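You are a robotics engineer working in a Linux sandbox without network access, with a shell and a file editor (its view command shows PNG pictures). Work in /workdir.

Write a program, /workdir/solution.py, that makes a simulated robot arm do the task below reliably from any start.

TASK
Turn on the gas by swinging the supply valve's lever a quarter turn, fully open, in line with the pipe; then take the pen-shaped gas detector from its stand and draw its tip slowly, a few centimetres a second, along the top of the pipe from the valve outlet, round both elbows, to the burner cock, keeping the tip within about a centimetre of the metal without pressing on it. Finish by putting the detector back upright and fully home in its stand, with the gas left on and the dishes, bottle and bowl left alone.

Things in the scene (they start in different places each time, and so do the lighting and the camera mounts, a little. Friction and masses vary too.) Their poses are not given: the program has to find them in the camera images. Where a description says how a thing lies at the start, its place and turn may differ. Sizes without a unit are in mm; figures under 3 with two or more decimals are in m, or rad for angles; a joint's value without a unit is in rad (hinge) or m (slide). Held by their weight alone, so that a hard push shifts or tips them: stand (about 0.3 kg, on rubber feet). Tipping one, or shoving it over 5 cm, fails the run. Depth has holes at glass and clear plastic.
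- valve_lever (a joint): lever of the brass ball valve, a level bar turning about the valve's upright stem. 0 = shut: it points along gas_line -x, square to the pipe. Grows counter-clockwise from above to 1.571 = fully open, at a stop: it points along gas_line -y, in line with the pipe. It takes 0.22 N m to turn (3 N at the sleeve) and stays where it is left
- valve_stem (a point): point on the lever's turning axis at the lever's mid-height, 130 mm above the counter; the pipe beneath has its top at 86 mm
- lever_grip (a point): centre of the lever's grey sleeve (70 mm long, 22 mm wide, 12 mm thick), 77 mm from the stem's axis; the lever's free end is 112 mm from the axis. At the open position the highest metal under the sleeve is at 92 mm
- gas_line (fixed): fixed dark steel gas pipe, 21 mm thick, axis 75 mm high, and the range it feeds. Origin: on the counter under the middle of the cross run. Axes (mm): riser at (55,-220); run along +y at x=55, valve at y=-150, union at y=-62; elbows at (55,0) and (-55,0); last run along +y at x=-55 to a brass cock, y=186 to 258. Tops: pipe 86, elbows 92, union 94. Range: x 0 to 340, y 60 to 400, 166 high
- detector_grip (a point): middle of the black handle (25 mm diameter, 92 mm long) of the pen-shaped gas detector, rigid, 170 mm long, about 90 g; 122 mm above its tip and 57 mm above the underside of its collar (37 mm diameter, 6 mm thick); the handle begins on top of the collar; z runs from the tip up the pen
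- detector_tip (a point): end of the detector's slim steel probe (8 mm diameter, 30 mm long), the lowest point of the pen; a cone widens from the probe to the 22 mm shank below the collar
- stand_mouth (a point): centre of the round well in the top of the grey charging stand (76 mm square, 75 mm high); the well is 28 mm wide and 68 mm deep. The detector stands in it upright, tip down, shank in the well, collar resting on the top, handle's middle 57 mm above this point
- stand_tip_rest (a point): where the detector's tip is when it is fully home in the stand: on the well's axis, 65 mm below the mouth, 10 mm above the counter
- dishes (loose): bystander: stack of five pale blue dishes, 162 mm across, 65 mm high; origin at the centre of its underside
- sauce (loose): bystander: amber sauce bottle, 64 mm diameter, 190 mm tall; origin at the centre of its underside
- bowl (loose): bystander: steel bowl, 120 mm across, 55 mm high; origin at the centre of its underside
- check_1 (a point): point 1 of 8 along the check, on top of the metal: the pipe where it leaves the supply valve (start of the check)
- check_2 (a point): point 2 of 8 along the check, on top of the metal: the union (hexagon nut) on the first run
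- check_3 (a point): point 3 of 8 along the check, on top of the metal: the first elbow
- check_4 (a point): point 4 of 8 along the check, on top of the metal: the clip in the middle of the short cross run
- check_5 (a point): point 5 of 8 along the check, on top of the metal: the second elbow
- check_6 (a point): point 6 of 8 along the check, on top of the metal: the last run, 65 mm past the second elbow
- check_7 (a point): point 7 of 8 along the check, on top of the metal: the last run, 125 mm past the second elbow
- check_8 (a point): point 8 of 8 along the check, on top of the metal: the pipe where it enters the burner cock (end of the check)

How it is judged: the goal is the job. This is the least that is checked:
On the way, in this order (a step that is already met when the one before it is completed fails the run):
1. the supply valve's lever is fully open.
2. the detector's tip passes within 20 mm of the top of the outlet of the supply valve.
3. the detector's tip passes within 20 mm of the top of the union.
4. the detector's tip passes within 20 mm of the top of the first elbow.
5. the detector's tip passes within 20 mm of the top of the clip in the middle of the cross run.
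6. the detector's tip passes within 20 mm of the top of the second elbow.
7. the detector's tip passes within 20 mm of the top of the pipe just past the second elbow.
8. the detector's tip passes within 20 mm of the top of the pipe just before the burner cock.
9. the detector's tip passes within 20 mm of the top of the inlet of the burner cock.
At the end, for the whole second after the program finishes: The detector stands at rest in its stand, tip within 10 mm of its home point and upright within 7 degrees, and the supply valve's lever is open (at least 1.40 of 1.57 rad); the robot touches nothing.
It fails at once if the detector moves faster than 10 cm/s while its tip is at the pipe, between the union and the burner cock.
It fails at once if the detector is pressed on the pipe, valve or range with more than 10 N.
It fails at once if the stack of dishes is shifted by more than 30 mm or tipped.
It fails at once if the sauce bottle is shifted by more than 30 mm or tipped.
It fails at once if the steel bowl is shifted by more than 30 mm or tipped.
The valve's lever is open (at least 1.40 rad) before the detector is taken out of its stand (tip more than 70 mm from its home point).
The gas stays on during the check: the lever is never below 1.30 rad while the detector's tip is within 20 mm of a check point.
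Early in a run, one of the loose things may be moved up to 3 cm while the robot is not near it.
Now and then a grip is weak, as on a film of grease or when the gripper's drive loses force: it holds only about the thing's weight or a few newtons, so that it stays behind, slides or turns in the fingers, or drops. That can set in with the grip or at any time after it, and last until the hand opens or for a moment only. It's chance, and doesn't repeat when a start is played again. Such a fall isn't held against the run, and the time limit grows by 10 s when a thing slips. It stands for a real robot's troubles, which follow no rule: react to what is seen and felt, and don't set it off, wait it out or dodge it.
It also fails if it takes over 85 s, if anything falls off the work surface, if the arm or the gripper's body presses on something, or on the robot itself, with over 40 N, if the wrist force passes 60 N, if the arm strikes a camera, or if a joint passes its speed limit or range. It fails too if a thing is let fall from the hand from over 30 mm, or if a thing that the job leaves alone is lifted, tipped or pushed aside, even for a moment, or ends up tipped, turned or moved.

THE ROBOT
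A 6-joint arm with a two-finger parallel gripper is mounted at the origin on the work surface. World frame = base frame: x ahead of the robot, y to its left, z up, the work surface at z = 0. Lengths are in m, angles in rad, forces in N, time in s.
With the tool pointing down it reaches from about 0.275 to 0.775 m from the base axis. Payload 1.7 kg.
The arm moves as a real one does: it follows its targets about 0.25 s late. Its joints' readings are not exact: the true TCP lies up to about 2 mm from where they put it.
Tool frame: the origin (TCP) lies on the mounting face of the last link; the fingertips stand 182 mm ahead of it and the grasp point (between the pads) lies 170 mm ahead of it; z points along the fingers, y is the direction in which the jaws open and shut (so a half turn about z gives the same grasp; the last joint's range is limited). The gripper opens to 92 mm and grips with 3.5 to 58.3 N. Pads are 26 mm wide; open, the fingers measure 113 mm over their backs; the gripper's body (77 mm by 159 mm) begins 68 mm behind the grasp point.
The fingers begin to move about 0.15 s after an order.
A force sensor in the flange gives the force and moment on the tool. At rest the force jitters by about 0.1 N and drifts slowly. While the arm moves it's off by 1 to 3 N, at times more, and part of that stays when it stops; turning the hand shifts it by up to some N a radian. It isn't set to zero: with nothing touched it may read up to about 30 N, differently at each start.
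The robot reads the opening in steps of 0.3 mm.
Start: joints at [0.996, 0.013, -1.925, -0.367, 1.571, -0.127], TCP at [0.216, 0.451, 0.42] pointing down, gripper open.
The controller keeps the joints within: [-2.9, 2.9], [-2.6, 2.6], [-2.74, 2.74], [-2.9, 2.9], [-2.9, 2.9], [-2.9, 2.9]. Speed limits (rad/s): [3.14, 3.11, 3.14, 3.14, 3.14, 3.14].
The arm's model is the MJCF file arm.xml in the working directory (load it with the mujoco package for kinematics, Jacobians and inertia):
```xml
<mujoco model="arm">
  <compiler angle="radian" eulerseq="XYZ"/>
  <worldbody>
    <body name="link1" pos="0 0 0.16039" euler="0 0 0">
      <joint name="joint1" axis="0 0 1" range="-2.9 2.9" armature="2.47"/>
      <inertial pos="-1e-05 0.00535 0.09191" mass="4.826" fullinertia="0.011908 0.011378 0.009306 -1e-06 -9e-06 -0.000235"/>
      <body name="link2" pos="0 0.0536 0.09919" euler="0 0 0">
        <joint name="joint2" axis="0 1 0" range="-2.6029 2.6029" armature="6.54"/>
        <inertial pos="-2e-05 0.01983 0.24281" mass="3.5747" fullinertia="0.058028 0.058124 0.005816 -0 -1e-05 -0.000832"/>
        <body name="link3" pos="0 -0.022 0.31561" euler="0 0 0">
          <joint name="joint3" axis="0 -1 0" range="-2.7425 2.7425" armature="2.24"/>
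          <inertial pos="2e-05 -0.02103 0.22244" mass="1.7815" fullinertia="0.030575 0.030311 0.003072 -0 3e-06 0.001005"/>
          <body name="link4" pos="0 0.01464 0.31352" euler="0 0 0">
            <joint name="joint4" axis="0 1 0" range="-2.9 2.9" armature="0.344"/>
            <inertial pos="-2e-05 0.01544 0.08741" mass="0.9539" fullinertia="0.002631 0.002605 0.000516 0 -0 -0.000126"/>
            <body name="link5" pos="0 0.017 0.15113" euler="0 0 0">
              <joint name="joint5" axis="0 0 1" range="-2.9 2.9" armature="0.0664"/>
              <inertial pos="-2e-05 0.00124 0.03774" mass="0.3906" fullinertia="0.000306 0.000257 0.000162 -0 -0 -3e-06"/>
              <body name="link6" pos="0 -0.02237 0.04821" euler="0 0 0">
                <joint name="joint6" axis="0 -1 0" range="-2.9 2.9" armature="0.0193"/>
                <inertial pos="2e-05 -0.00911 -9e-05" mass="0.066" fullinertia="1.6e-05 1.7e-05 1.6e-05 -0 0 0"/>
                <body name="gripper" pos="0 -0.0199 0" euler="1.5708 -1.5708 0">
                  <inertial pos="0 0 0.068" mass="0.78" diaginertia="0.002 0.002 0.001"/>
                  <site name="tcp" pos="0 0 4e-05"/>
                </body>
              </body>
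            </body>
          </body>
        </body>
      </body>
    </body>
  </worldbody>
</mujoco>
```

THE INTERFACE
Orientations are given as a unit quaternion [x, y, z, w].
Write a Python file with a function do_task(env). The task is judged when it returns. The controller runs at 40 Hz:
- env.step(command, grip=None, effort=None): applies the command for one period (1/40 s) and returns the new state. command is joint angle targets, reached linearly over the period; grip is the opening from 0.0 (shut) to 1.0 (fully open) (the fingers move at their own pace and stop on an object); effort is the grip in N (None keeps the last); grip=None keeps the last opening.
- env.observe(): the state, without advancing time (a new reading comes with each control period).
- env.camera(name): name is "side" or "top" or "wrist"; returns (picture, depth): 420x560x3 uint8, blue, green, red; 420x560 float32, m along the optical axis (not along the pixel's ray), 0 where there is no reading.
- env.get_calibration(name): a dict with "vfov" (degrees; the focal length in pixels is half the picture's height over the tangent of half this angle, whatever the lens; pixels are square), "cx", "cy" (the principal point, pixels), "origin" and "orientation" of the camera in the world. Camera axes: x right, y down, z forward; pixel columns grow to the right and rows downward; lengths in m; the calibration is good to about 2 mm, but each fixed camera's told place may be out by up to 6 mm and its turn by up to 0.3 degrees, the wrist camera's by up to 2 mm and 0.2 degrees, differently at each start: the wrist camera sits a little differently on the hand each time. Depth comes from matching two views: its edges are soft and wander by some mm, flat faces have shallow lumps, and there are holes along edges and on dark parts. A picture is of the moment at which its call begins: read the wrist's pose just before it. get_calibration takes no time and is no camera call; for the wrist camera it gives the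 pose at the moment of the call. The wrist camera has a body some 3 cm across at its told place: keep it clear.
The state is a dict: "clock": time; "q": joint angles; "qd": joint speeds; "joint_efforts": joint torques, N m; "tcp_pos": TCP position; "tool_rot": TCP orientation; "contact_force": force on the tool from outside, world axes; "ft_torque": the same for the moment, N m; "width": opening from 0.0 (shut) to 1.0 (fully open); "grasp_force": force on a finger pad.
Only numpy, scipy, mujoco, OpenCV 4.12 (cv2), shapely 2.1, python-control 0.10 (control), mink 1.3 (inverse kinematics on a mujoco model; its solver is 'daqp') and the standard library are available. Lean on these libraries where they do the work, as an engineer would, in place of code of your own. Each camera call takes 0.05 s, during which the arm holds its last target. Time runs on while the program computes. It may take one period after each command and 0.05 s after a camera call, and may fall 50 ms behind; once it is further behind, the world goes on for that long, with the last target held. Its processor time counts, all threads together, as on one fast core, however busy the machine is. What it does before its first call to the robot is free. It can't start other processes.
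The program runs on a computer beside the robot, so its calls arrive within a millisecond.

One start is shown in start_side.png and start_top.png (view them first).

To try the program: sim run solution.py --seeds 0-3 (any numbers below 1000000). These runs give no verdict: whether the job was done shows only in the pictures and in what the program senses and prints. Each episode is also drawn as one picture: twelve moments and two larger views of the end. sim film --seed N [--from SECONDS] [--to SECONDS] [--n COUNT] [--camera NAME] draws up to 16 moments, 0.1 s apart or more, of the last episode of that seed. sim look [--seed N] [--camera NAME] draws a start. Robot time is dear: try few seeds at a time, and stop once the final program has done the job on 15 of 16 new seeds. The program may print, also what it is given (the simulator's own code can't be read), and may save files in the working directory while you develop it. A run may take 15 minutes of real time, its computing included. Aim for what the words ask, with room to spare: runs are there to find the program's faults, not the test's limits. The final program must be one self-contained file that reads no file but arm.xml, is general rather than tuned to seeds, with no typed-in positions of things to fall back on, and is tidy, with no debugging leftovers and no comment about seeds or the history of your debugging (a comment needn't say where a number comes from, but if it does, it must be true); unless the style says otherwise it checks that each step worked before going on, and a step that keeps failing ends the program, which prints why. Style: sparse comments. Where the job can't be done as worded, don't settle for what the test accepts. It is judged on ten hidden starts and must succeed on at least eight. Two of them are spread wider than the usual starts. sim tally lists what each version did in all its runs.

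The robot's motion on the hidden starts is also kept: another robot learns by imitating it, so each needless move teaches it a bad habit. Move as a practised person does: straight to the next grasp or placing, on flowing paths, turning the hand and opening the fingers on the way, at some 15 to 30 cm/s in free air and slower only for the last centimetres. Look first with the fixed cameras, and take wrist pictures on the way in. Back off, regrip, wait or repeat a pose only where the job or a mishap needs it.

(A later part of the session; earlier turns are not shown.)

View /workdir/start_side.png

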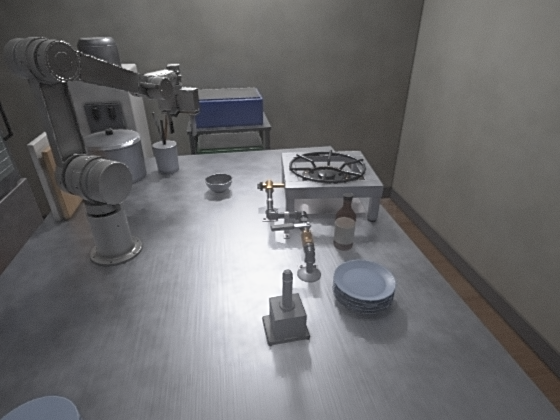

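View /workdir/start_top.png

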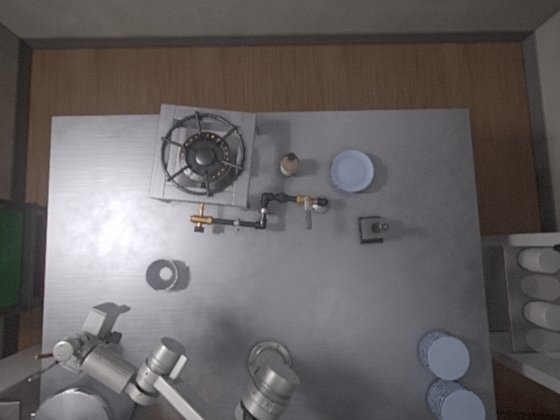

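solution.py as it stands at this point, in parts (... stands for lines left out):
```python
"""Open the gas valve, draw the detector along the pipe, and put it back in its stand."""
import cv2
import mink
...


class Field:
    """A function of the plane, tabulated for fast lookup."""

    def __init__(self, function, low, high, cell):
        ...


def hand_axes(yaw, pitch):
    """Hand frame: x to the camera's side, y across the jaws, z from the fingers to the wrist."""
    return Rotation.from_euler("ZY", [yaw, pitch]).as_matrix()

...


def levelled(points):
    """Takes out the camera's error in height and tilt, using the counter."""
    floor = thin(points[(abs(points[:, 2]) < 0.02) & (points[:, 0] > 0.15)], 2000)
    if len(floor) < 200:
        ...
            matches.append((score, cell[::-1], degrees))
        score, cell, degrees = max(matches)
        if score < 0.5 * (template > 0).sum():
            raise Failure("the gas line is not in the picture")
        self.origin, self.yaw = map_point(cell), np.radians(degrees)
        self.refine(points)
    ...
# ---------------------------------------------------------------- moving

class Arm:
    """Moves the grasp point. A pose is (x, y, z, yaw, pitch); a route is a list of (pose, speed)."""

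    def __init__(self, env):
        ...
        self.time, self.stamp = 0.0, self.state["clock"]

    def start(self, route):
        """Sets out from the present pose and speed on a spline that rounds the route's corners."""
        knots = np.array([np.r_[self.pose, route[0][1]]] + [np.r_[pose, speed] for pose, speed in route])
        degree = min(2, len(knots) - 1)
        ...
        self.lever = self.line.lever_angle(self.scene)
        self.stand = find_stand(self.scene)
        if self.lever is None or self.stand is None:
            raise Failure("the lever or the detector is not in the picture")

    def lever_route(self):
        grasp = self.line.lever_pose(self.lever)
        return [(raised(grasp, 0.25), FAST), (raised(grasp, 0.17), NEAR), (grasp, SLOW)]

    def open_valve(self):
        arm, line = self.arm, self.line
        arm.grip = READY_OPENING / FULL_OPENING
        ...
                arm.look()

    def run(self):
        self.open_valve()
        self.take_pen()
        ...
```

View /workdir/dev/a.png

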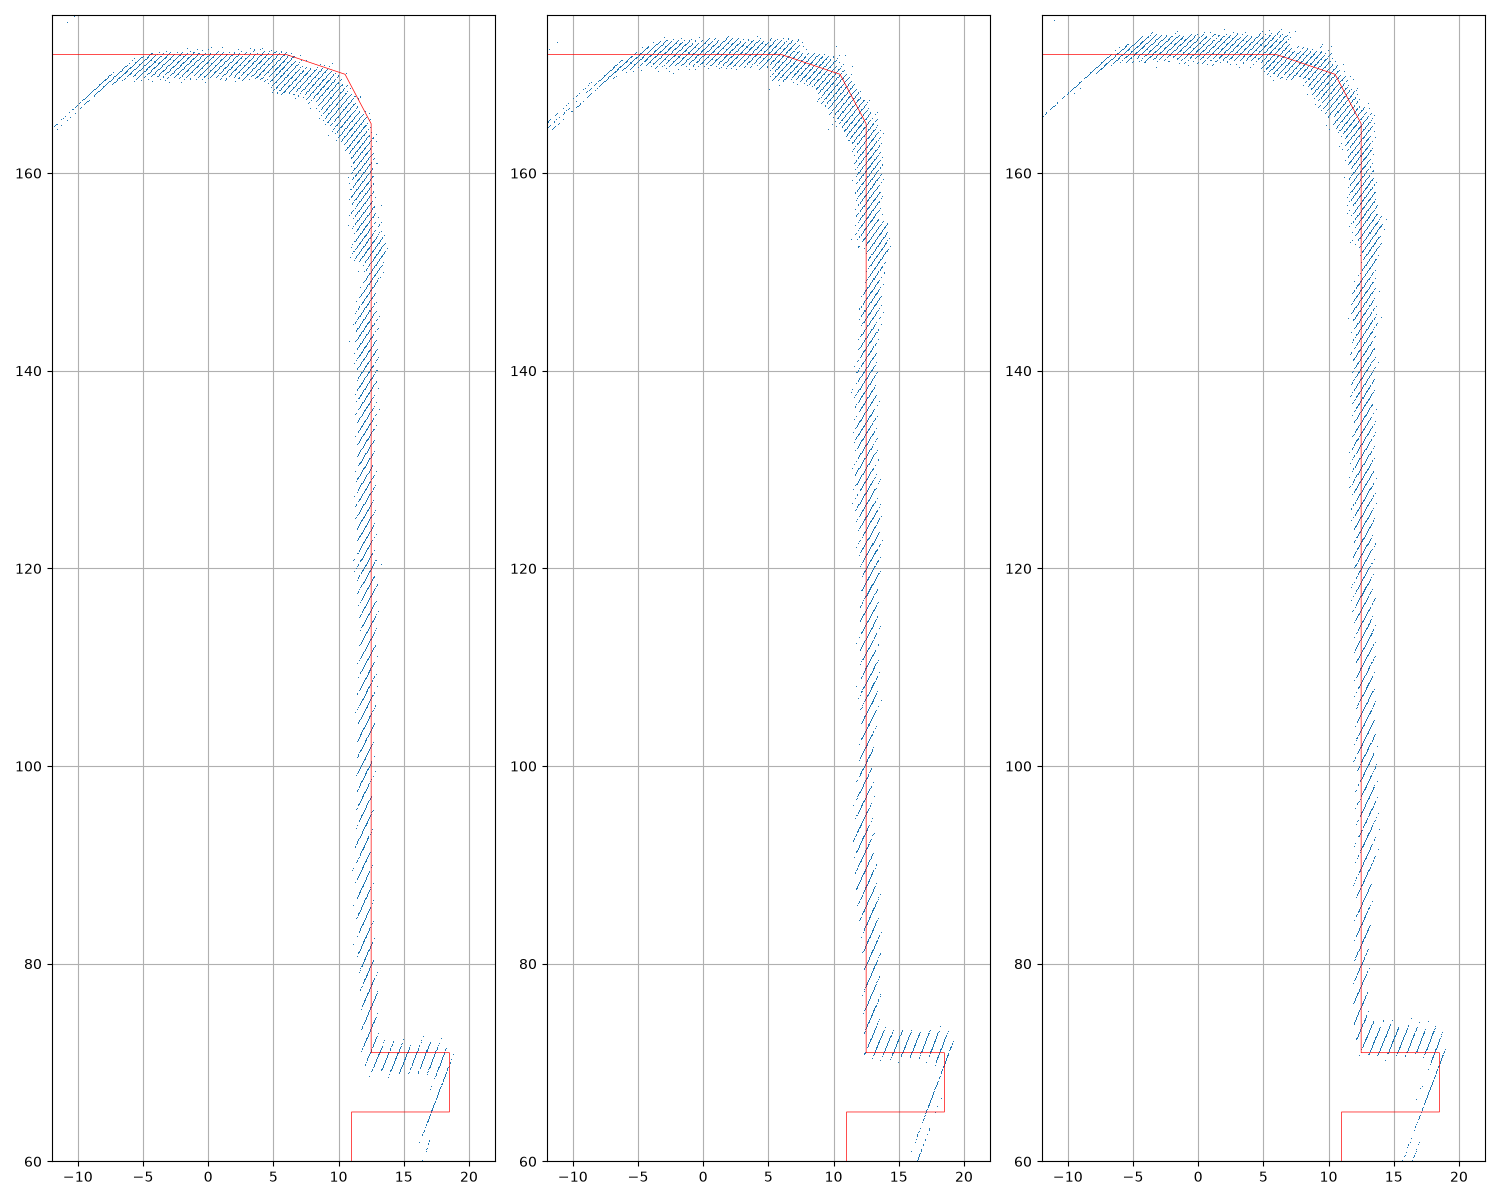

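```bash
cd /workdir; cp solution.py dev/v1.py; cat > solution.py <<'E'
"""Open the gas valve, draw the detector along the pipe, and put it back in its stand."""
from collections import deque
from itertools import product

import cv2
import mink
import mujoco
import numpy as np
import shapely
from scipy import ndimage
from scipy.interpolate import BSpline
from scipy.optimize import least_squares
from scipy.spatial.transform import Rotation

DT = 1 / 40
UP = np.array([0.0, 0.0, 1.0])
GRASP_AHEAD = 0.170
FULL_OPENING, READY_OPENING = 0.092, 0.058
FAST, NEAR, GENTLE, SLOW, TRACE = 0.28, 0.13, 0.065, 0.04, 0.035
ACCELERATION = 0.7
JOINT_SPEED = 2.4
TURN_LENGTH = 0.14  # path length that a radian of turning counts as
HOVER = 0.25  # height of the empty hand between grasps

# Gas line, in its own frame. A station is a distance along the pipe from the riser.
PIPE = shapely.LineString([(0.055, -0.22), (0.055, 0), (-0.055, 0), (-0.055, 0.258)])
PIPE_HEIGHT = 0.075
# (station at which a piece begins, its radius)
FITTINGS = np.array([(0, 15.5), (27, 10.5), (39, 16), (102, 10.5), (137, 16), (149, 19), (167, 16),
                     (181, 10.5), (195, 16.5), (246, 10.5), (267, 13), (283, 10.5), (304, 16.5),
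                     (356, 10.5), (414, 13), (434, 10.5), (516, 16)]) / 1000
CHECK_FROM, CHECK_TO = 0.105, 0.514
TIP_GAP = 0.005
STEM = np.array([0.055, -0.150])
LEVER_RADIUS, LEVER_HEIGHT, LEVER_OPEN = 0.077, 0.133, np.pi / 2

# Detector outline as (radius, height above the tip), closed well beyond the axis.
PEN = shapely.Polygon(np.array([(-20, 0), (4, 0), (4, 30), (11, 45), (11, 65), (18.5, 65), (18.5, 71), (12.5, 71),
                                (12.5, 161), (11.3, 165.5), (9, 169), (5.5, 171), (-20, 171)]) / 1000)
PEN_GRIP, PEN_TOP = 0.122, 0.171
STAND_TOP, STAND_WIDTH, TIP_REST = 0.075, 0.076, 0.010

MAP_CELL, MAP_CORNER, MAP_SHAPE = 0.005, np.array([-0.1, -0.8]), (240, 320)


class Failure(Exception):
    """The job can't go on."""


class Slipped(Exception):
    """The detector has moved in the fingers."""


class Dropped(Exception):
    """The detector has left the fingers."""


class Touched(Exception):
    """The detector has met something."""


# ---------------------------------------------------------------- geometry

class Field:
    """A function of the plane, tabulated for fast lookup."""

    def __init__(self, function, low, high, cell):
        self.low, self.cell = np.array(low), cell
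        self.table = function(shapely.points(*np.mgrid[low[0]:high[0]:cell, low[1]:high[1]:cell]))

    def __call__(self, xy):
        return ndimage.map_coordinates(self.table, ((xy - self.low) / self.cell).T, order=1, mode="nearest")


pipe_distance = Field(PIPE.distance, (-0.12, -0.28), (0.12, 0.32), 0.001)
pipe_station = Field(PIPE.project, (-0.12, -0.28), (0.12, 0.32), 0.001)
pen_distance = Field(lambda p: PEN.boundary.distance(p) * np.where(PEN.contains(p), -1, 1),
                     (0, -0.05), (0.06, 0.22), 0.0005)


def pipe_radius(station):
    return FITTINGS[np.searchsorted(FITTINGS[:, 0], station, "right") - 1, 1]


def pen_error(points, grip, axis):
    """Signed distance of each point from the surface of a detector whose handle's middle is at `grip`."""
    along = (points - grip) @ axis
    across = np.linalg.norm(points - grip - np.outer(along, axis), axis=1)
    return pen_distance(np.c_[across, along + PEN_GRIP])


def turn(angle):
    return np.array([[np.cos(angle), -np.sin(angle)], [np.sin(angle), np.cos(angle)]])


def bearing(point):
    return np.arctan2(point[1], point[0])


def angle_near(angle, reference):
    return reference + (angle - reference + np.pi) % (2 * np.pi) - np.pi


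def leaning(tilt, towards=0.0):
    return np.array([np.sin(tilt) * np.cos(towards), np.sin(tilt) * np.sin(towards), np.cos(tilt)])


def hand_axes(pose):
    """Hand frame: x to the camera's side, y across the jaws, z from the fingers to the wrist."""
    return Rotation.from_euler("ZY", pose[3:]).as_matrix()


def raised(pose, height):
    return np.r_[pose[:2], height, pose[3:]]


def box(low, high, spacing):
    sides = [np.linspace(a, b, int(np.ceil((b - a) / spacing)) + 1) for a, b in zip(low, high)]
    return np.array(list(product(*sides)))


FINGER = box((-0.013, READY_OPENING / 2, -0.012), (0.013, READY_OPENING / 2 + 0.011, 0.068), 0.009)
HAND_SHAPE = np.vstack([FINGER, FINGER * [1, -1, 1], box((-0.04, -0.08, 0.068), (0.04, 0.08, 0.17), 0.02),
                        box((0.055, -0.02, 0.125), (0.1, 0.03, 0.175), 0.02)])


# ---------------------------------------------------------------- seeing

def point_cloud(depth, calibration, stride):
    focal = depth.shape[0] / 2 / np.tan(np.radians(calibration["vfov"]) / 2)
    rows, cols = stride * np.array(np.nonzero(depth[::stride, ::stride]))
    rays = np.c_[(cols - calibration["cx"]) / focal, (rows - calibration["cy"]) / focal, np.ones(len(rows))]
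    axes = Rotation.from_quat(calibration["orientation"]).as_matrix()
    return (rays * depth[rows, cols, None]) @ axes.T + calibration["origin"]


def thin(points, count):
    return points[::max(1, len(points) // count)]


def between(points, low, high):
    return points[(points[:, 2] > low) & (points[:, 2] < high)]


def around(points, centre, inner, outer):
    radius = np.hypot(*(points[:, :2] - centre[:2]).T)
    return points[(radius >= inner) & (radius < outer)]


def fit(residual, guess, scale=1.0):
    return least_squares(residual, guess, x_scale=scale, loss="cauchy", f_scale=0.002, max_nfev=15, ftol=1e-3).x


def levelled(points):
    """Takes out the camera's error in height and tilt, using the counter."""
    floor = thin(points[(abs(points[:, 2]) < 0.02) & (points[:, 0] > 0.15)], 2000)
    if len(floor) < 200:
        return points
    for _ in range(3):
        terms = np.c_[floor[:, :2], np.ones(len(floor))]
        plane = np.linalg.lstsq(terms, floor[:, 2], rcond=None)[0]
        error = floor[:, 2] - terms @ plane
        floor = floor[abs(error) < 2.5 * error.std()]
    return points - np.outer(points[:, :2] @ plane[:2] + plane[2], UP)


def cells(points):
    return tuple(np.clip((points[:, :2] - MAP_CORNER) // MAP_CELL, 0, np.subtract(MAP_SHAPE, 1)).astype(int).T)


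def height_map(points):
    heights = np.zeros(MAP_SHAPE)
    np.maximum.at(heights, cells(points), points[:, 2])
    return heights


def clusters(points, least):
    """Groups of points that hang together in plan, largest first."""
    labels = ndimage.label(ndimage.binary_dilation(height_map(points) > 0))[0][cells(points)]
    sizes = np.bincount(labels, minlength=1)
    return [points[labels == label] for label in np.argsort(-sizes) if sizes[label] >= least]


class GasLine:
    def __init__(self, points):
        half = 60
        grid = np.mgrid[-half:half + 1, -half:half + 1].reshape(2, -1).T * MAP_CELL
        distance = pipe_distance(grid).reshape(2 * half + 1, -1)
        template = np.float32((distance < 0.01) - 0.6 * ((distance > 0.02) & (distance < 0.036)))
        view = np.float32(np.pad(height_map(between(points, 0.062, 0.105)) > 0, half))
        matches = []
        for degrees in range(-60, 61, 4):
            turned = cv2.warpAffine(template, cv2.getRotationMatrix2D((half, half), degrees, 1), template.shape)
            _, score, _, cell = cv2.minMaxLoc(cv2.matchTemplate(view, turned, cv2.TM_CCORR))
            matches.append((score, cell[::-1], degrees))
        score, cell, degrees = max(matches)
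        if score < 0.5 * (template > 0).sum():
            raise Failure("the gas line is not in the picture")
        self.origin, self.yaw = MAP_CORNER + np.add(cell, 0.5) * MAP_CELL, np.radians(degrees)
        self.refine(points)

    def local(self, points):
        return (points[:, :2] - self.origin) @ turn(self.yaw)

    def world(self, xy):
        return xy @ turn(self.yaw).T + self.origin

    def refine(self, points):
        points = between(points, 0.072, 0.100)
        for margin in (0.028, 0.020):
            xy = self.local(points)
            station = pipe_station(xy)
            keep = (pipe_distance(xy) < margin) & (station > 0.02) & (station < 0.53)
            if keep.sum() < 300:
                return
            near, radius = thin(points[keep], 800), pipe_radius(thin(station[keep], 800))

            def residual(x):
                across = pipe_distance((near[:, :2] - x[:2]) @ turn(x[2]))
                return np.hypot(across, near[:, 2] - PIPE_HEIGHT) - radius

            x = fit(residual, np.r_[self.origin, self.yaw], [1, 1, 6])
            self.origin, self.yaw = x[:2], x[2]

    def lever_angle(self, points, least=100):
        sleeve = around(between(points, 0.128, 0.146), self.world(STEM), 0.045, 0.108)
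        angles = bearing((STEM - self.local(sleeve)).T)
        angles = angles[(angles > -0.35) & (angles < LEVER_OPEN + 0.35)]
        return np.mean(np.percentile(angles, [25, 75])) if len(angles) >= least else None

    def lever_pose(self, angle):
        return np.r_[self.world(STEM - turn(angle)[:, 0] * LEVER_RADIUS), LEVER_HEIGHT, self.yaw + angle, 0]

    def tip_path(self, start, gap):
        stations = np.linspace(start, CHECK_TO, max(3, int((CHECK_TO - start) / 0.004)))
        xy = shapely.get_coordinates(PIPE.interpolate(stations))
        radius = pipe_radius(stations[:, None] + np.linspace(-0.008, 0.008, 5)).max(1)
        return np.c_[self.world(xy), PIPE_HEIGHT + gap + ndimage.uniform_filter1d(radius, 3)]


def find_stand(points):
    """From afar, the detector in its stand is a slim top with a level shelf round it."""
    best, best_share = None, 0.55
    for top in clusters(between(points, 0.155, 0.195), 8):
        centre = np.median(top[:, :2], axis=0)
        shelf = around(points, centre, 0.020, 0.036)[:, 2]
        share = np.mean(abs(shelf - STAND_TOP) < 0.01) if len(shelf) > 20 else 0
        if share > best_share:
            best, best_share = centre, share
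    return best


def standing_pen(points, guess):
    """From close by, the place of the detector if it is upright and home in its stand."""
    points = around(between(points, STAND_TOP + 0.004, TIP_REST + PEN_TOP + 0.03), guess, 0, 0.055)
    top = between(points, TIP_REST + PEN_TOP - 0.012, 1)
    if len(top) < 40:
        return None
    grip = np.r_[np.median(top[:, :2], axis=0), TIP_REST + PEN_GRIP]
    points = thin(around(points, grip, 0, 0.024), 500)
    grip = fit(lambda x: pen_error(points, x, UP), grip)
    if np.mean(abs(pen_error(points, grip, UP)) < 0.003) > 0.7 and abs(grip[2] - TIP_REST - PEN_GRIP) < 0.004:
        return grip[:2]
    return None


def stand_centre(points, guess):
    """The middle of the stand's top, if the whole square shows."""
    for shelf in clusters(around(between(points, STAND_TOP - 0.002, STAND_TOP + 0.002), guess, 0, 0.08), 300):
        centre, sides, _ = cv2.minAreaRect(np.float32(shelf[:, :2] * 1000))
        if np.allclose(sides, STAND_WIDTH * 1000, atol=2.5):
            return np.divide(centre, 1000)
    return None


def held_pen(points, last):
    """The detector's (x, y, z, tilt) in the hand frame: between the pads it can only slide and swing."""
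    points = points[(abs(points - [0, last[1], -0.02]) < [0.11, 0.009, 0.085]).all(1)]
    if len(points) < 60:
        return None
    points = thin(points, 300)

    def residual(x):
        return pen_error(points, x[:3], leaning(x[3]))

    def share(x):
        return np.mean(abs(residual(x)) < 0.002)

    best = fit(residual, last, [1, 1, 1, 15])
    if share(best) < 0.85:
        few, guesses = thin(points, 60), []
        shifts = np.array(list(product(np.arange(-0.016, 0.017, 0.008), np.arange(-0.064, 0.033, 0.008))))
        for tilt in last[3] + np.arange(-1.2, 1.21, 0.12):
            axis, side = leaning(tilt), leaning(tilt + np.pi / 2)
            grips = shifts @ [side, axis] + [0, last[1], 0]
            errors = pen_error((few - grips[:, None]).reshape(-1, 3), np.zeros(3), axis).reshape(len(grips), -1)
            costs = np.minimum(abs(errors), 0.008).mean(1)
            guesses.append((costs.min(), *grips[costs.argmin()], tilt))
        best = max([best] + [fit(residual, guess[1:], [1, 1, 1, 15]) for guess in sorted(guesses)[:2]], key=share)
    return best if share(best) > 0.55 else None


def fallen_pen(points):
    """The handle's middle and the axis of a detector lying anyhow among these points."""
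    best, best_share = None, 0.7
    for group in clusters(points, 150)[:4]:
        group = thin(group, 400)
        middle = group.mean(0)
        direction = np.linalg.svd(group - middle, full_matrices=False)[2][0]
        if not 0.07 < np.ptp(group @ direction) < 0.22:
            continue
        for axis in (direction, -direction):
            low, high = np.percentile((group - middle) @ axis, [0.5, 99.5])
            for along in (low + PEN_GRIP, high + PEN_GRIP - PEN_TOP):
                guess = np.r_[middle + along * axis - 0.008 * UP, np.arccos(axis[2]), bearing(axis)]
                x = fit(lambda x: pen_error(group, x[:3], leaning(*x[3:])), guess, [1, 1, 1, 15, 15])
                share = np.mean(abs(pen_error(group, x[:3], leaning(*x[3:]))) < 0.002)
                if share > best_share:
                    best, best_share = (x[:3], leaning(*x[3:])), share
    return best


# ---------------------------------------------------------------- moving

class Arm:
    """Moves the grasp point. A pose is (x, y, z, yaw, pitch); a route is a list of (pose, speed)."""

    def __init__(self, env):
        self.model = mujoco.MjModel.from_xml_path("arm.xml")
        self.task = mink.FrameTask("tcp", "site", position_cost=1.0, orientation_cost=0.3)
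        self.limits = [mink.ConfigurationLimit(self.model, min_distance_from_limits=0.05)]
        self.env = env
        self.state = env.observe()
        self.joints = mink.Configuration(self.model, self.state["q"])
        self.grip, self.effort = 1.0, 20.0
        self.pose = np.zeros(5)
        self.halt()

    def hand(self):
        axes = Rotation.from_quat(self.state["tool_rot"]).as_matrix() * [1, -1, -1]
        return self.state["tcp_pos"] - GRASP_AHEAD * axes[:, 2], axes

    @property
    def opening(self):
        return self.state["width"] * FULL_OPENING

    @property
    def wrench(self):
        return np.r_[self.state["contact_force"], self.state["ft_torque"]]

    @property
    def left(self):
        return np.interp(self.time, self.times, self.lengths[-1] - self.lengths)

    def halt(self):
        """Drops the route and makes the hand's present pose the target."""
        position, axes = self.hand()
        yaw = angle_near(bearing(axes[:, 1]) - np.pi / 2, self.pose[3])
        self.pose = np.r_[position, yaw, np.arctan2(-axes[2, 0], axes[2, 2])]
        self.path, self.velocity = self.pose[None], np.zeros(5)
        self.times = self.lengths = np.zeros(1)
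        self.time, self.stamp = 0.0, self.state["clock"]

    def start(self, route):
        """Sets out from the present pose and speed on a spline that rounds the route's corners."""
        knots = np.array([np.r_[self.pose, route[0][1]]] + [np.r_[pose, speed] for pose, speed in route])
        degree = min(2, len(knots) - 1)
        spans = len(knots) - degree
        spline = BSpline(np.pad(np.arange(spans + 1.0), degree, "edge"), knots, degree)
        samples = spline(np.linspace(0, spans, max(400, 12 * spans)))
        self.path = samples[:, :5]
        metric = [1, 1, 1, TURN_LENGTH, TURN_LENGTH]
        steps = np.diff(self.path, axis=0) * metric
        sizes = np.linalg.norm(steps, axis=1) + 1e-9
        headings = steps / sizes[:, None]
        bend = np.linalg.norm(np.diff(headings, axis=0), axis=1) / sizes[1:]
        self.lengths = np.r_[0, np.cumsum(sizes)]

        # Squared speeds, limited in bends and then by speeding up and braking.
        square = np.minimum(samples[:, 5] ** 2, ACCELERATION / (np.pad(bend, 1) + 1e-9))
        square[0], square[-1] = max(0, (self.velocity * metric) @ headings[0]) ** 2, 0
        gain = 2 * ACCELERATION * self.lengths
        square = np.minimum.accumulate(square - gain) + gain
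        square = np.minimum.accumulate((square + gain)[::-1])[::-1] - gain
        speeds = np.sqrt(np.maximum(square, 0))
        self.times = np.r_[0, np.cumsum(2 * sizes / (speeds[1:] + speeds[:-1] + 1e-6))]
        self.time = 0.0

    def solve(self, joints, pose, most):
        """Steps `joints` towards the pose, each by no more than `most`; returns the error left."""
        axes, before = hand_axes(pose), joints.q
        self.task.set_target(mink.SE3.from_rotation_and_translation(
            mink.SO3.from_matrix(axes * [1, -1, -1]), pose[:3] + GRASP_AHEAD * axes[:, 2]))
        for _ in range(2):
            joints.integrate_inplace(mink.solve_ik(joints, [self.task], 1.0, "daqp", 1e-5, limits=self.limits), 1.0)
        change = joints.q - before
        joints.update(before + change * min(1, most / (abs(change).max() + 1e-9)))
        return np.linalg.norm(self.task.compute_error(joints))

    def can_reach(self, poses, heights):
        """Whether the arm can pass through these poses with its wrist clear of the height map."""
        joints = mink.Configuration(self.model, self.joints.q)
        for first, second in zip([self.pose] + poses, poses):
            for pose in np.linspace(first, second, 10)[1:]:
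                self.solve(joints, pose, 0.6)
            error = self.solve(joints, second, 0.1)
            links = np.array([joints.data.body(name).xpos for name in ("link4", "link5", "link6")])
            wrist = np.vstack([np.linspace(links[0], links[1], 5), links[2]])
            if error > 0.002 or abs(np.sin(joints.q[4])) < 0.2 or (wrist[:, 2] < heights[cells(wrist)] + 0.06).any():
                return False
        return True

    def tick(self, lead=0.0):
        """One control period; time lost to the cameras is made up."""
        period = DT + np.clip(self.env.observe()["clock"] - self.stamp, 0, 2 * DT)
        self.time += period
        self.pose, ahead = np.array([np.interp(self.time + lead + np.array([0, DT]), self.times, column)
                                     for column in self.path.T]).T
        self.velocity = (ahead - self.pose) / DT
        self.solve(self.joints, self.pose, JOINT_SPEED * (period + lead))
        self.state = self.env.step(self.joints.q, grip=self.grip, effort=self.effort)
        self.stamp = self.state["clock"]

    def arrived(self, tolerance=0.001):
        return self.time >= self.times[-1] and (np.linalg.norm(self.hand()[0] - self.pose[:3]) < tolerance
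                                                or self.time > self.times[-1] + 0.7)

    def run(self, until=None):
        """Goes on to the route's end, or until the condition is met (and then returns True)."""
        while not (until and until()):
            if self.arrived():
                return False
            self.tick()
        return True

    def descend(self):
        """Finishes the route with open fingers; stops and returns False if they meet something."""
        self.run(lambda: self.left < 0.04)
        rest = self.wrench[2]
        if self.run(lambda: self.wrench[2] - rest > 10):
            self.halt()
            return False
        return True

    def close(self, effort):
        """Shuts the fingers; True if they hold something as thick as the sleeve or the handle."""
        self.grip, self.effort = 0.0, effort
        openings = []
        while len(openings) < 11 or (openings[-4] - openings[-1] > 0.0005 and len(openings) < 60):
            self.tick()
            openings.append(self.opening)
        return 0.018 < self.opening < 0.032

    def release(self):
        self.grip = READY_OPENING / FULL_OPENING
        for _ in range(40):
            self.tick()
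            if self.opening > 0.036:
                break

    def look_from(self, camera):
        calibration = self.env.get_calibration(camera)
        return levelled(point_cloud(self.env.camera(camera)[1], calibration, 1))

    def look(self):
        """What the wrist camera sees, less the hand itself, in the world's frame and in the hand's."""
        self.tick(lead=DT)
        (position, axes), opening = self.hand(), self.opening
        calibration = self.env.get_calibration("wrist")
        points = point_cloud(self.env.camera("wrist")[1], calibration, 2)
        self.tick()
        local = (points - position) @ axes
        x, y, z = local.T
        fingers = (abs(x) < 0.02) & (abs(abs(y) - opening / 2 - 0.006) < 0.01) & (z > -0.017)
        keep = ~fingers & (z < 0.066)
        return levelled(points[keep]), local[keep]


# ---------------------------------------------------------------- the job

class Job:
    def __init__(self, env):
        self.arm = Arm(env)
        points = self.arm.look_from("top")
        self.line = GasLine(points)
        self.lever = self.line.lever_angle(points, least=15)
        self.stand = find_stand(points)
        if self.lever is None or self.stand is None:
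            raise Failure("the lever or the detector is not in the picture")
        # The scene is kept in the gas line's frame, so that it gains from each closer look at the line.
        scene = around(between(points, 0.012, 0.22), np.zeros(2), 0.12, 1.2)
        scene = np.vstack([around(scene, self.stand, 0.06, 2), between(around(scene, self.stand, 0, 0.06), 0, 0.08)])
        self.scene = np.c_[self.line.local(scene), scene[:, 2]]
        self.heights = None
        self.checked = CHECK_FROM
        self.gap = TIP_GAP
        self.held, self.height_error = None, 0.0

    @property
    def home(self):
        return np.r_[self.stand, TIP_REST]

    @property
    def check_done(self):
        return self.checked > CHECK_TO - 0.006

    # The valve

    @staticmethod
    def way_down(grasp):
        return [(raised(grasp, HOVER), FAST), (raised(grasp, grasp[2] + 0.045), NEAR), (grasp, SLOW)]

    def grasp_lever(self):
        arm, line = self.arm, self.line
        arm.grip = READY_OPENING / FULL_OPENING
        arm.start(self.way_down(line.lever_pose(self.lever)))
        seen = []
        for passed, left in enumerate((0.16, 0.065)):
            arm.run(lambda: arm.left < left)
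            seen.append(between(arm.look()[0], 0.06, 0.15))
            line.refine(np.vstack(seen))
            angle = line.lever_angle(seen[-1])
            self.lever = self.lever if angle is None else angle
            arm.start(self.way_down(line.lever_pose(self.lever))[passed:])
        return arm.descend() and arm.close(9)

    def swing_lever(self):
        """Follows the lever's arc until the stop is felt."""
        arm, line = self.arm, self.line
        arm.start([(line.lever_pose(angle), np.interp(LEVER_OPEN - angle, [0.03, 0.3], [0.035, 0.2]))
                   for angle in np.linspace(self.lever, LEVER_OPEN + 0.12, 24)[1:]])
        rest = arm.wrench

        def jammed():
            return np.linalg.norm((arm.wrench - rest)[:3]) > 25

        def resistance():
            load, (x, y) = arm.wrench - sliding, arm.hand()[0][:2] - line.world(STEM)
            return y * load[0] - x * load[1] - load[5]

        arm.run(lambda: jammed() or arm.hand()[1][:2, 0] @ turn(line.yaw)[:, 0] < 0.12)
        sliding = arm.wrench
        arm.run(lambda: jammed() or resistance() > 0.3)
        arm.halt()

    def open_valve(self):
        arm = self.arm
        for _ in range(3):
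            if self.grasp_lever():
                self.swing_lever()
            arm.release()
            arm.start([(raised(arm.pose, HOVER), FAST)] + self.way_down(self.pen_grasp()))
            arm.run(lambda: arm.hand()[0][2] > LEVER_HEIGHT + 0.03)
            angle = self.line.lever_angle(arm.look()[0])
            if angle is None:
                angle = self.line.lever_angle(arm.look_from("top"), least=15)
            if angle is not None and angle > LEVER_OPEN - 0.07:
                return
            print("The valve is not fully open; taking the lever again.")
            self.lever = self.lever if angle is None else angle
        raise Failure("the valve does not open")

    def map_scene(self):
        lever = self.line.world(STEM + box((-0.012, -0.115), (0.012, 0.012), 0.004))
        points = np.r_[np.c_[self.line.world(self.scene[:, :2]), self.scene[:, 2]],
                       np.c_[lever, np.full(len(lever), 0.14)]]
        heights = ndimage.grey_closing(height_map(points), 3)
        # Only the cap of the bottle shows, so whatever is that tall is widened.
        self.heights = np.maximum(heights, ndimage.maximum_filter(heights * (heights > 0.18), 9))

    # The detector in its stand

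    def pen_grasp(self):
        yaw = np.clip(self.arm.pose[3], bearing(self.stand) - 1.9, bearing(self.stand) + 1.9)
        return np.r_[self.stand, TIP_REST + PEN_GRIP, yaw, 0]

    def pen_is_home(self, points):
        found = standing_pen(points, self.stand)
        if found is not None:
            self.stand = found
        return found is not None

    def reach_for_pen(self):
        """Finishes the route to the standing detector, correcting it from wrist pictures."""
        arm, grasp, seen = self.arm, self.pen_grasp(), False
        grasp[3] = arm.path[-1, 3]
        for passed, left in enumerate((0.15, 0.08)):
            if passed or arm.left > 0.13:
                arm.run(lambda: arm.left < left)
                seen |= self.pen_is_home(arm.look()[0])
                grasp[:2] = self.stand
                arm.start(self.way_down(grasp)[passed:])
        return seen

    def grasp_pen(self):
        arm = self.arm
        if not (arm.descend() and arm.close(20)):
            raise Dropped
        position, _ = arm.hand()
        self.held, self.height_error = np.zeros(4), 0.0
        self.held = self.see_held()[0]
        # Its height in the stand is known better than the camera tells it.
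        self.height_error = np.clip(self.held[2] - (TIP_REST + PEN_GRIP - position[2]), -0.004, 0.004)
        self.held[2] -= self.height_error

    # The detector in the hand

    def tip_in_hand(self, held):
        return held[:3] - PEN_GRIP * leaning(held[3])

    def tip(self):
        position, axes = self.arm.hand()
        return position + axes @ self.tip_in_hand(self.held)

    def upright(self, tip, yaw):
        """The hand's pose that holds the detector upright with its tip here."""
        pose = np.r_[tip, yaw, -self.held[3] if abs(self.held[3]) > 0.02 else 0]
        pose[:3] -= hand_axes(pose) @ self.tip_in_hand(self.held)
        return pose

    def see_held(self):
        points, local = self.arm.look()
        counter = points[:, 2] < 0.005
        stand = (points[:, 2] < STAND_TOP + 0.004) & (np.hypot(*(points[:, :2] - self.stand).T) < 0.055)
        error = np.array([0, 0, self.height_error, 0])
        held = held_pen(local[~counter & ~stand], self.held + error)
        return (self.held if held is None else held - error), points

    def watch(self):
        held, points = self.see_held()
        if np.linalg.norm(self.tip_in_hand(held) - self.tip_in_hand(self.held)) > 0.003:
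            self.held = held
            raise Slipped
        tip = self.tip()
        xy = self.line.local(tip[None])
        station = pipe_station(xy)[0]
        if tip[2] < 0.115 and pipe_distance(xy)[0] < 0.008 and station < self.checked + 0.04:
            self.checked = max(self.checked, station)
        return points

    def carry(self, route):
        """Follows the route, watching the detector in the fingers and feeling for contact."""
        arm = self.arm
        arm.start(route)
        history, ticks = deque(maxlen=20), 0
        while not arm.arrived(0.0015):
            ticks += 1
            if ticks % 6:
                arm.tick()
            else:
                self.watch()
            if arm.opening < 0.015:
                raise Dropped
            if np.linalg.norm(arm.velocity[3:]) > 0.2:
                history.clear()
            history.append(arm.wrench)
            if len(history) == history.maxlen and self.tip()[2] < 0.12:
                recent = np.array(history)
                load = recent[-2:].mean(0) - np.median(recent[:12], axis=0)
                if np.linalg.norm(self.tip()[:2] - self.stand) < 0.03:
                    touched = load[2] > 5 and arm.velocity[2] <= 0
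                else:
                    touched = load[2] > 3.5 or np.linalg.norm(load[3:5]) > 0.3
                if touched:
                    arm.halt()
                    self.watch()
                    raise Touched

    def hop(self, pose, goal, yaw):
        """From a pose up, across and to above the tip's goal, clear of whatever lies between."""
        tip = pose[:3] + hand_axes(pose) @ self.tip_in_hand(self.held)
        below = ndimage.maximum_filter(self.heights, 17)[cells(np.linspace(tip, goal, 60))]
        height = max(0.17, below.max() + 0.03)
        at_pipe = pipe_distance(self.line.local(tip[None]))[0] < 0.055
        clear, speed = (0.14, GENTLE) if at_pipe else (0.09, NEAR)
        route = []
        if tip[2] < clear - 0.01:
            route += [(raised(pose, pose[2] + share * (clear - tip[2])), speed) for share in (0.6, 1)]
        if tip[2] < height - 0.02:
            route += [(raised(pose, height + PEN_GRIP), FAST)]
        return route + [(self.upright(raised(goal, height), yaw), FAST)]

    def way_home(self, pose, yaw):
        tip = pose[:3] + hand_axes(pose) @ self.tip_in_hand(self.held)
        off = np.linalg.norm(tip[:2] - self.stand)
        route = self.hop(pose, self.home, yaw) if off > 0.03 else []
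        stages = [(0.10, NEAR), (0.07, 0.08)] if route or tip[2] > STAND_TOP - 0.005 else []
        return route + [(self.upright(raised(self.home, z), yaw), speed) for z, speed in stages + [(TIP_REST, SLOW)]]

    def check_pipe(self):
        """Out to the pipe, along what is still unchecked, and home, in one movement."""
        arm = self.arm
        yaw = arm.pose[3]
        for _ in range(4):
            tips = self.line.tip_path(max(CHECK_FROM, self.checked - 0.01), self.gap)
            if np.linalg.norm(self.tip() - tips[0]) > 0.04:
                route = self.hop(arm.pose, tips[0], yaw) + [(self.upright(tips[0] + 0.04 * UP, yaw), GENTLE),
                                                            (self.upright(tips[0] + 0.012 * UP, yaw), 0.05)]
            else:
                route = [(arm.pose + [0, 0, 0.008, 0, 0], SLOW)]
            route += [(self.upright(tip, yaw), TRACE) for tip in tips]
            try:
                return self.carry(route + self.way_home(route[-1][0], yaw))
            except Touched:
                if self.check_done:
                    raise
                print("The tip touched the pipe; going on a little higher.")
                self.gap += 0.002
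        raise Failure("the tip keeps touching the pipe")

    def clashes(self, pose, heights):
        points = pose[:3] + HAND_SHAPE @ hand_axes(pose).T
        return np.sum(points[:, 2] < heights[cells(points)] + 0.002)

    def yaw_at_stand(self, via):
        """A heading in which the hand, leaning as the grip demands, fits at the stand."""
        yaw = via[-1][3] if via else self.arm.pose[3]
        if abs(self.held[3]) < 0.3:
            return np.clip(yaw, bearing(self.stand) - 2.3, bearing(self.stand) + 2.3)
        near, wide = (ndimage.maximum_filter(self.heights, size) for size in (5, 21))
        options = bearing(self.stand) + np.arange(-2.4, 2.5, 0.4)
        for option in sorted(options, key=lambda option: abs(option - yaw)):
            poses = [self.upright(raised(self.home, z), option) for z in (0.18, TIP_REST)]
            if not self.clashes(poses[1], near) and self.arm.can_reach(via + poses, wide):
                return option
        return None

    def put_back(self, yaw=None):
        """Takes the detector home from wherever it is, following it if it goes on slipping."""
        arm, refusals, tilt = self.arm, 0, self.held[3]
        deadline = arm.state["clock"] + 20
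        while refusals < 3 and arm.state["clock"] < deadline:
            if yaw is None or abs(self.held[3] - tilt) > 0.2:
                yaw, tilt = self.yaw_at_stand([]), self.held[3]
            if yaw is None:
                raise Failure("the detector lies in the fingers so that it can't be stood up")
            try:
                return self.carry(self.way_home(arm.pose, yaw))
            except Slipped:
                pass
            except Touched:
                refusals += 1
                if self.seated_or_backed_out():
                    return
        raise Failure("the detector does not go into its stand")

    def seated_or_backed_out(self):
        arm, tip = self.arm, self.tip()
        if np.linalg.norm(tip[:2] - self.stand) > 0.03:
            return False
        if tip[2] < TIP_REST + 0.005:
            return True
        print("The detector missed the well; looking for it again.")
        arm.start([(arm.pose + [0, 0, 0.12 - tip[2], 0, 0], NEAR)])
        arm.run()
        centre = stand_centre(arm.look()[0], self.stand)
        self.stand = self.stand if centre is None else centre
        return False

    # The detector after a fall

    def strange(self, points, margin):
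        """The points that stand out above the scene as it was."""
        points = around(between(points, 0, 0.19), np.zeros(2), 0.2, 0.9)
        return points[points[:, 2] > ndimage.maximum_filter(self.heights, 3)[cells(points)] + margin]

    def search(self):
        """Looks until the detector lies still; None if it is home in its stand."""
        arm, last = self.arm, None
        for _ in range(10):
            points = arm.look()[0]
            if self.pen_is_home(points):
                return None
            pen = fallen_pen(self.strange(points, 0.007))
            if pen and last and np.linalg.norm(pen[0] - last[0]) < 0.002:
                return *pen, points
            last = pen
            if pen is None:
                seen = np.vstack([arm.look_from(camera) for camera in ("top", "side")])
                groups = [group for group in clusters(self.strange(seen, 0.014), 25)
                          if np.ptp(group[:, :2], axis=0).max() < 0.22]
                if groups:
                    spot = groups[np.random.randint(min(2, len(groups))) if _ > 2 else 0].mean(0)
                    spot[:2] *= np.clip(1, 0.3 / np.hypot(*spot[:2]), 0.72 / np.hypot(*spot[:2]))
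                    arm.start([(np.r_[spot[:2], HOVER + 0.02, arm.pose[3], 0], FAST)])
                    arm.run()
            for _ in range(8):
                arm.tick()
        raise Failure("the fallen detector can't be found")

    def plan_pick(self, grip, axis, points):
        """A slanted grasp that suits both the counter and the stand, and the heading at the stand."""
        others = between(points[pen_error(points, grip, axis) > 0.012], 0.012, 0.22)
        heights = np.maximum(self.heights, ndimage.median_filter(height_map(others), 3))
        near, wide = (ndimage.maximum_filter(heights, size) for size in (2, 21))
        options = []
        for side, slant, along in product((1, -1), (0.8, 0.6, 0.95, 1.1, 1.3), (0, 0.015, -0.015, 0.03)):
            yaw = angle_near(bearing(side * axis), bearing(grip))
            pose = np.r_[grip + along * axis, yaw, side * (np.arccos(axis[2]) - slant)]
            pose[2] = max(pose[2], 0.004 + 0.012 * np.cos(pose[4]) + 0.013 * abs(np.sin(pose[4])))
            cost = self.clashes(pose, near)
            if cost < 4:
                cost += abs(slant - 0.8) + 15 * abs(along) + 0.1 * abs(yaw - self.arm.pose[3])
                options.append((cost, pose, side * slant))
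        for _, pose, tilt in sorted(options, key=lambda option: option[0]):
            self.held = np.r_[(grip - pose[:3]) @ hand_axes(pose), tilt]
            above = raised(pose, HOVER + 0.03)
            if self.arm.can_reach([above, pose], wide):
                yaw = self.yaw_at_stand([above])
                if yaw is not None:
                    return pose, yaw
        raise Failure("the fallen detector lies where the hand can't take it")

    def fetch_fallen(self, grip, axis, points):
        arm = self.arm
        pose, yaw = self.plan_pick(grip, axis, points)
        route = [(raised(pose, HOVER + 0.03), FAST), (raised(pose, 0.2), FAST)] + self.way_down(pose)[1:]
        arm.start(route)
        arm.run(lambda: arm.left < 0.07)
        closer = fallen_pen(self.strange(arm.look()[0], 0.007))
        if closer and np.linalg.norm(closer[0] - grip) < 0.02:
            pose[:2] += (closer[0] - grip)[:2]
            arm.start(self.way_down(pose)[1:])
        if not (arm.descend() and arm.close(30)):
            raise Dropped
        self.held = self.see_held()[0]
        self.put_back(yaw)

    # The whole

    def withdraw(self, height):
        arm = self.arm
        arm.release()
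        top = raised(arm.pose, max(arm.pose[2], height))
        route = [(top, FAST)]
        if abs(arm.pose[4]) > 0.15:
            route = [(raised(top, HOVER + 0.03), FAST), (np.r_[top[:2], HOVER + 0.03, top[3], 0], FAST)]
        arm.start(route)
        arm.run(lambda: arm.arrived(0.005))

    def tour(self):
        self.grasp_pen()
        try:
            self.check_pipe()
        except Slipped:
            print("The detector slipped; taking it back to the stand.")
            self.put_back()
        except Touched:
            if not self.seated_or_backed_out():
                self.put_back()

    def run(self):
        arm = self.arm
        self.open_valve()
        self.map_scene()
        ready, fallen = self.reach_for_pen(), None
        for _ in range(6):
            try:
                if fallen:
                    self.fetch_fallen(*fallen)
                elif ready:
                    self.tour()
                if not self.check_done and abs(arm.pose[4]) < 0.3:
                    arm.release()
                    if self.pen_is_home(arm.look()[0]):
                        arm.start([(self.pen_grasp(), NEAR)])
                        ready, fallen = True, None
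                        continue
                self.withdraw(0.21)
            except Dropped:
                print("The detector is not in the fingers; looking for it.")
                arm.halt()
                self.withdraw(HOVER)
            fallen = self.search()
            if not fallen:
                if self.check_done:
                    return
                arm.start(self.way_down(self.pen_grasp()))
                ready = self.reach_for_pen()
        raise Failure("the detector keeps getting away")


def do_task(env):
    try:
        Job(env).run()
    except Failure as failure:
        print(f"Stopped: {failure}.")
    else:
        print("Done: the gas is on, the pipe is checked and the detector is home.")
E
cat > dev/dbg.py <<'E'

def _wrap(cls,name,show):
    f=getattr(cls,name)
    def g(self,*a,**k):
        arm=self.arm if hasattr(self,'arm') else self
        t=arm.state['clock']
        try: r=f(self,*a,**k)
        except Exception as e:
            print('%.2f-%.2f'%(t,arm.state['clock']),name,'!',type(e).__name__,show(self,None));raise
        if name!='watch': print('%.2f-%.2f'%(t,arm.state['clock']),name,show(self,r))
        return r
    setattr(cls,name,g)
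np.set_printoptions(precision=4,suppress=True,linewidth=170)
_wrap(Job,'open_valve',lambda s,r:(s.line.origin,round(s.line.yaw,3),s.stand))
_wrap(Job,'swing_lever',lambda s,r:round(s.arm.pose[3]-s.line.yaw,3))
_wrap(Job,'grasp_pen',lambda s,r:(s.held,round(s.height_error,4),s.stand))
_wrap(Job,'watch',lambda s,r:(s.held,s.tip(),round(s.checked,3)))
_wrap(Job,'carry',lambda s,r:(s.tip(),round(s.checked,3)))
_wrap(Job,'search',lambda s,r:r and r[:2] or s.stand)
_wrap(Job,'plan_pick',lambda s,r:(r,s.held))
_la=GasLine.lever_angle
def _l(s,*a,**k):
    r=_la(s,*a,**k)
    if r is None or r>.5: print('lever',r)
    return r
GasLine.lever_angle=_l
E
cat solution.py dev/dbg.py dev/rec.py > dev/try.py; sim run dev/try.py --seeds 8-11
```

```text
seed 8: ran (36.23 s, 0.21 s of it while the program computed)
  peaks (forces smoothed over 0.04 s; joint_speed as a share of its limit): {'wrist_N': 25.46, 'joint_speed': 0.41}
  printed:
    4.46-6.41 swing_lever 1.601
    lever 1.581409382209571
    0.00-7.28 open_valve (array([0.5941, 0.176 ]), np.float64(0.03), array([ 0.4013, -0.4687]))
    9.28-10.98 grasp_pen (array([-0.0001,  0.0012, -0.0002, -0.0038]), np.float64(0.0006), array([ 0.3983, -0.4746]))
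    10.98-33.53 carry (array([ 0.3983, -0.4745,  0.0113]), np.float64(0.513))
    34.71-34.81 search [ 0.3991 -0.4756]
    Done: the gas is on, the pipe is checked and the detector is home.
    REC dev/r_224493309
seed 9: ran (34.33 s, 0.21 s of it while the program computed)
  peaks (forces smoothed over 0.04 s; joint_speed as a share of its limit): {'wrist_N': 23.81, 'joint_speed': 0.41}
  printed:
    4.68-6.56 swing_lever 1.578
    lever 1.584009814485573
    0.00-7.43 open_valve (array([0.5643, 0.0804]), np.float64(0.028), array([ 0.427 , -0.3764]))
    8.78-10.48 grasp_pen (array([-0.0005, -0.0005, -0.0001, -0.0003]), np.float64(0.0004), array([ 0.4182, -0.3831]))
    10.48-31.63 carry (array([ 0.4182, -0.3831,  0.0108]), np.float64(0.513))
    32.81-32.91 search [ 0.418  -0.3828]
    Done: the gas is on, the pipe is checked and the detector is home.
    REC dev/r_224448042
seed 10: ran (36.17 s, 0.24 s of it while the program computed)
  peaks (forces smoothed over 0.04 s; joint_speed as a share of its limit): {'wrist_N': 22.68, 'joint_speed': 0.41}
  printed:
    4.88-6.95 swing_lever 1.613
    lever 1.5800471169706871
    0.00-7.83 open_valve (array([ 0.5118, -0.0246]), np.float64(-0.205), array([ 0.3859, -0.2752]))
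    8.70-10.43 grasp_pen (array([-0.0002,  0.002 , -0.    , -0.0034]), np.float64(-0.0006), array([ 0.3802, -0.2765]))
    10.78-10.88 watch ! Slipped (array([-0.0002,  0.0017, -0.0081,  0.0009]), array([ 0.3772, -0.275 ,  0.0181]), 0.105)
    10.43-10.88 carry ! Slipped (array([ 0.3772, -0.275 ,  0.0181]), 0.105)
    The detector slipped; taking it back to the stand.
    11.00-11.10 watch ! Slipped (array([-0.0001,  0.0018, -0.0127,  0.0006]), array([ 0.3791, -0.2767,  0.0349]), 0.105)
    10.88-11.10 carry ! Slipped (array([ 0.3791, -0.2767,  0.0349]), 0.105)
    11.10-12.05 carry (array([ 0.3795, -0.2771,  0.011 ]), 0.105)
    12.40-13.72 grasp_pen (array([-0.    ,  0.002 ,  0.    , -0.0029]), np.float64(-0.0007), array([ 0.3801, -0.2771]))
    13.72-33.40 carry (array([ 0.38  , -0.277 ,  0.0113]), np.float64(0.514))
    34.60-34.70 search [ 0.3812 -0.2777]
    Done: the gas is on, the pipe is checked and the detector is home.
    REC dev/r_224167454
seed 11: ran (34.8 s, 0.2 s of it while the program computed)
  peaks (forces smoothed over 0.04 s; joint_speed as a share of its limit): {'wrist_N': 26.66, 'joint_speed': 0.42}
  printed:
    4.88-7.03 swing_lever 1.611
    lever 1.6117978791533933
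    0.00-7.91 open_valve (array([0.6253, 0.0163]), np.float64(-0.251), array([ 0.5047, -0.4666]))
    9.16-10.86 grasp_pen (array([-0.0001, -0.0002, -0.0001,  0.0004]), np.float64(-0.0007), array([ 0.5095, -0.4723]))
    10.86-32.11 carry (array([ 0.5094, -0.4722,  0.0115]), np.float64(0.513))
    33.28-33.38 search [ 0.5098 -0.4726]
    Done: the gas is on, the pipe is checked and the detector is home.
    REC dev/r_224441649
seed 8 drawn, picture: /workdir/pics/film_23_8.png
seed 9 drawn, picture: /workdir/pics/film_23_9.png
seed 10 drawn, picture: /workdir/pics/film_23_10.png
seed 11 drawn, picture: /workdir/pics/film_23_11.png
4 run
```

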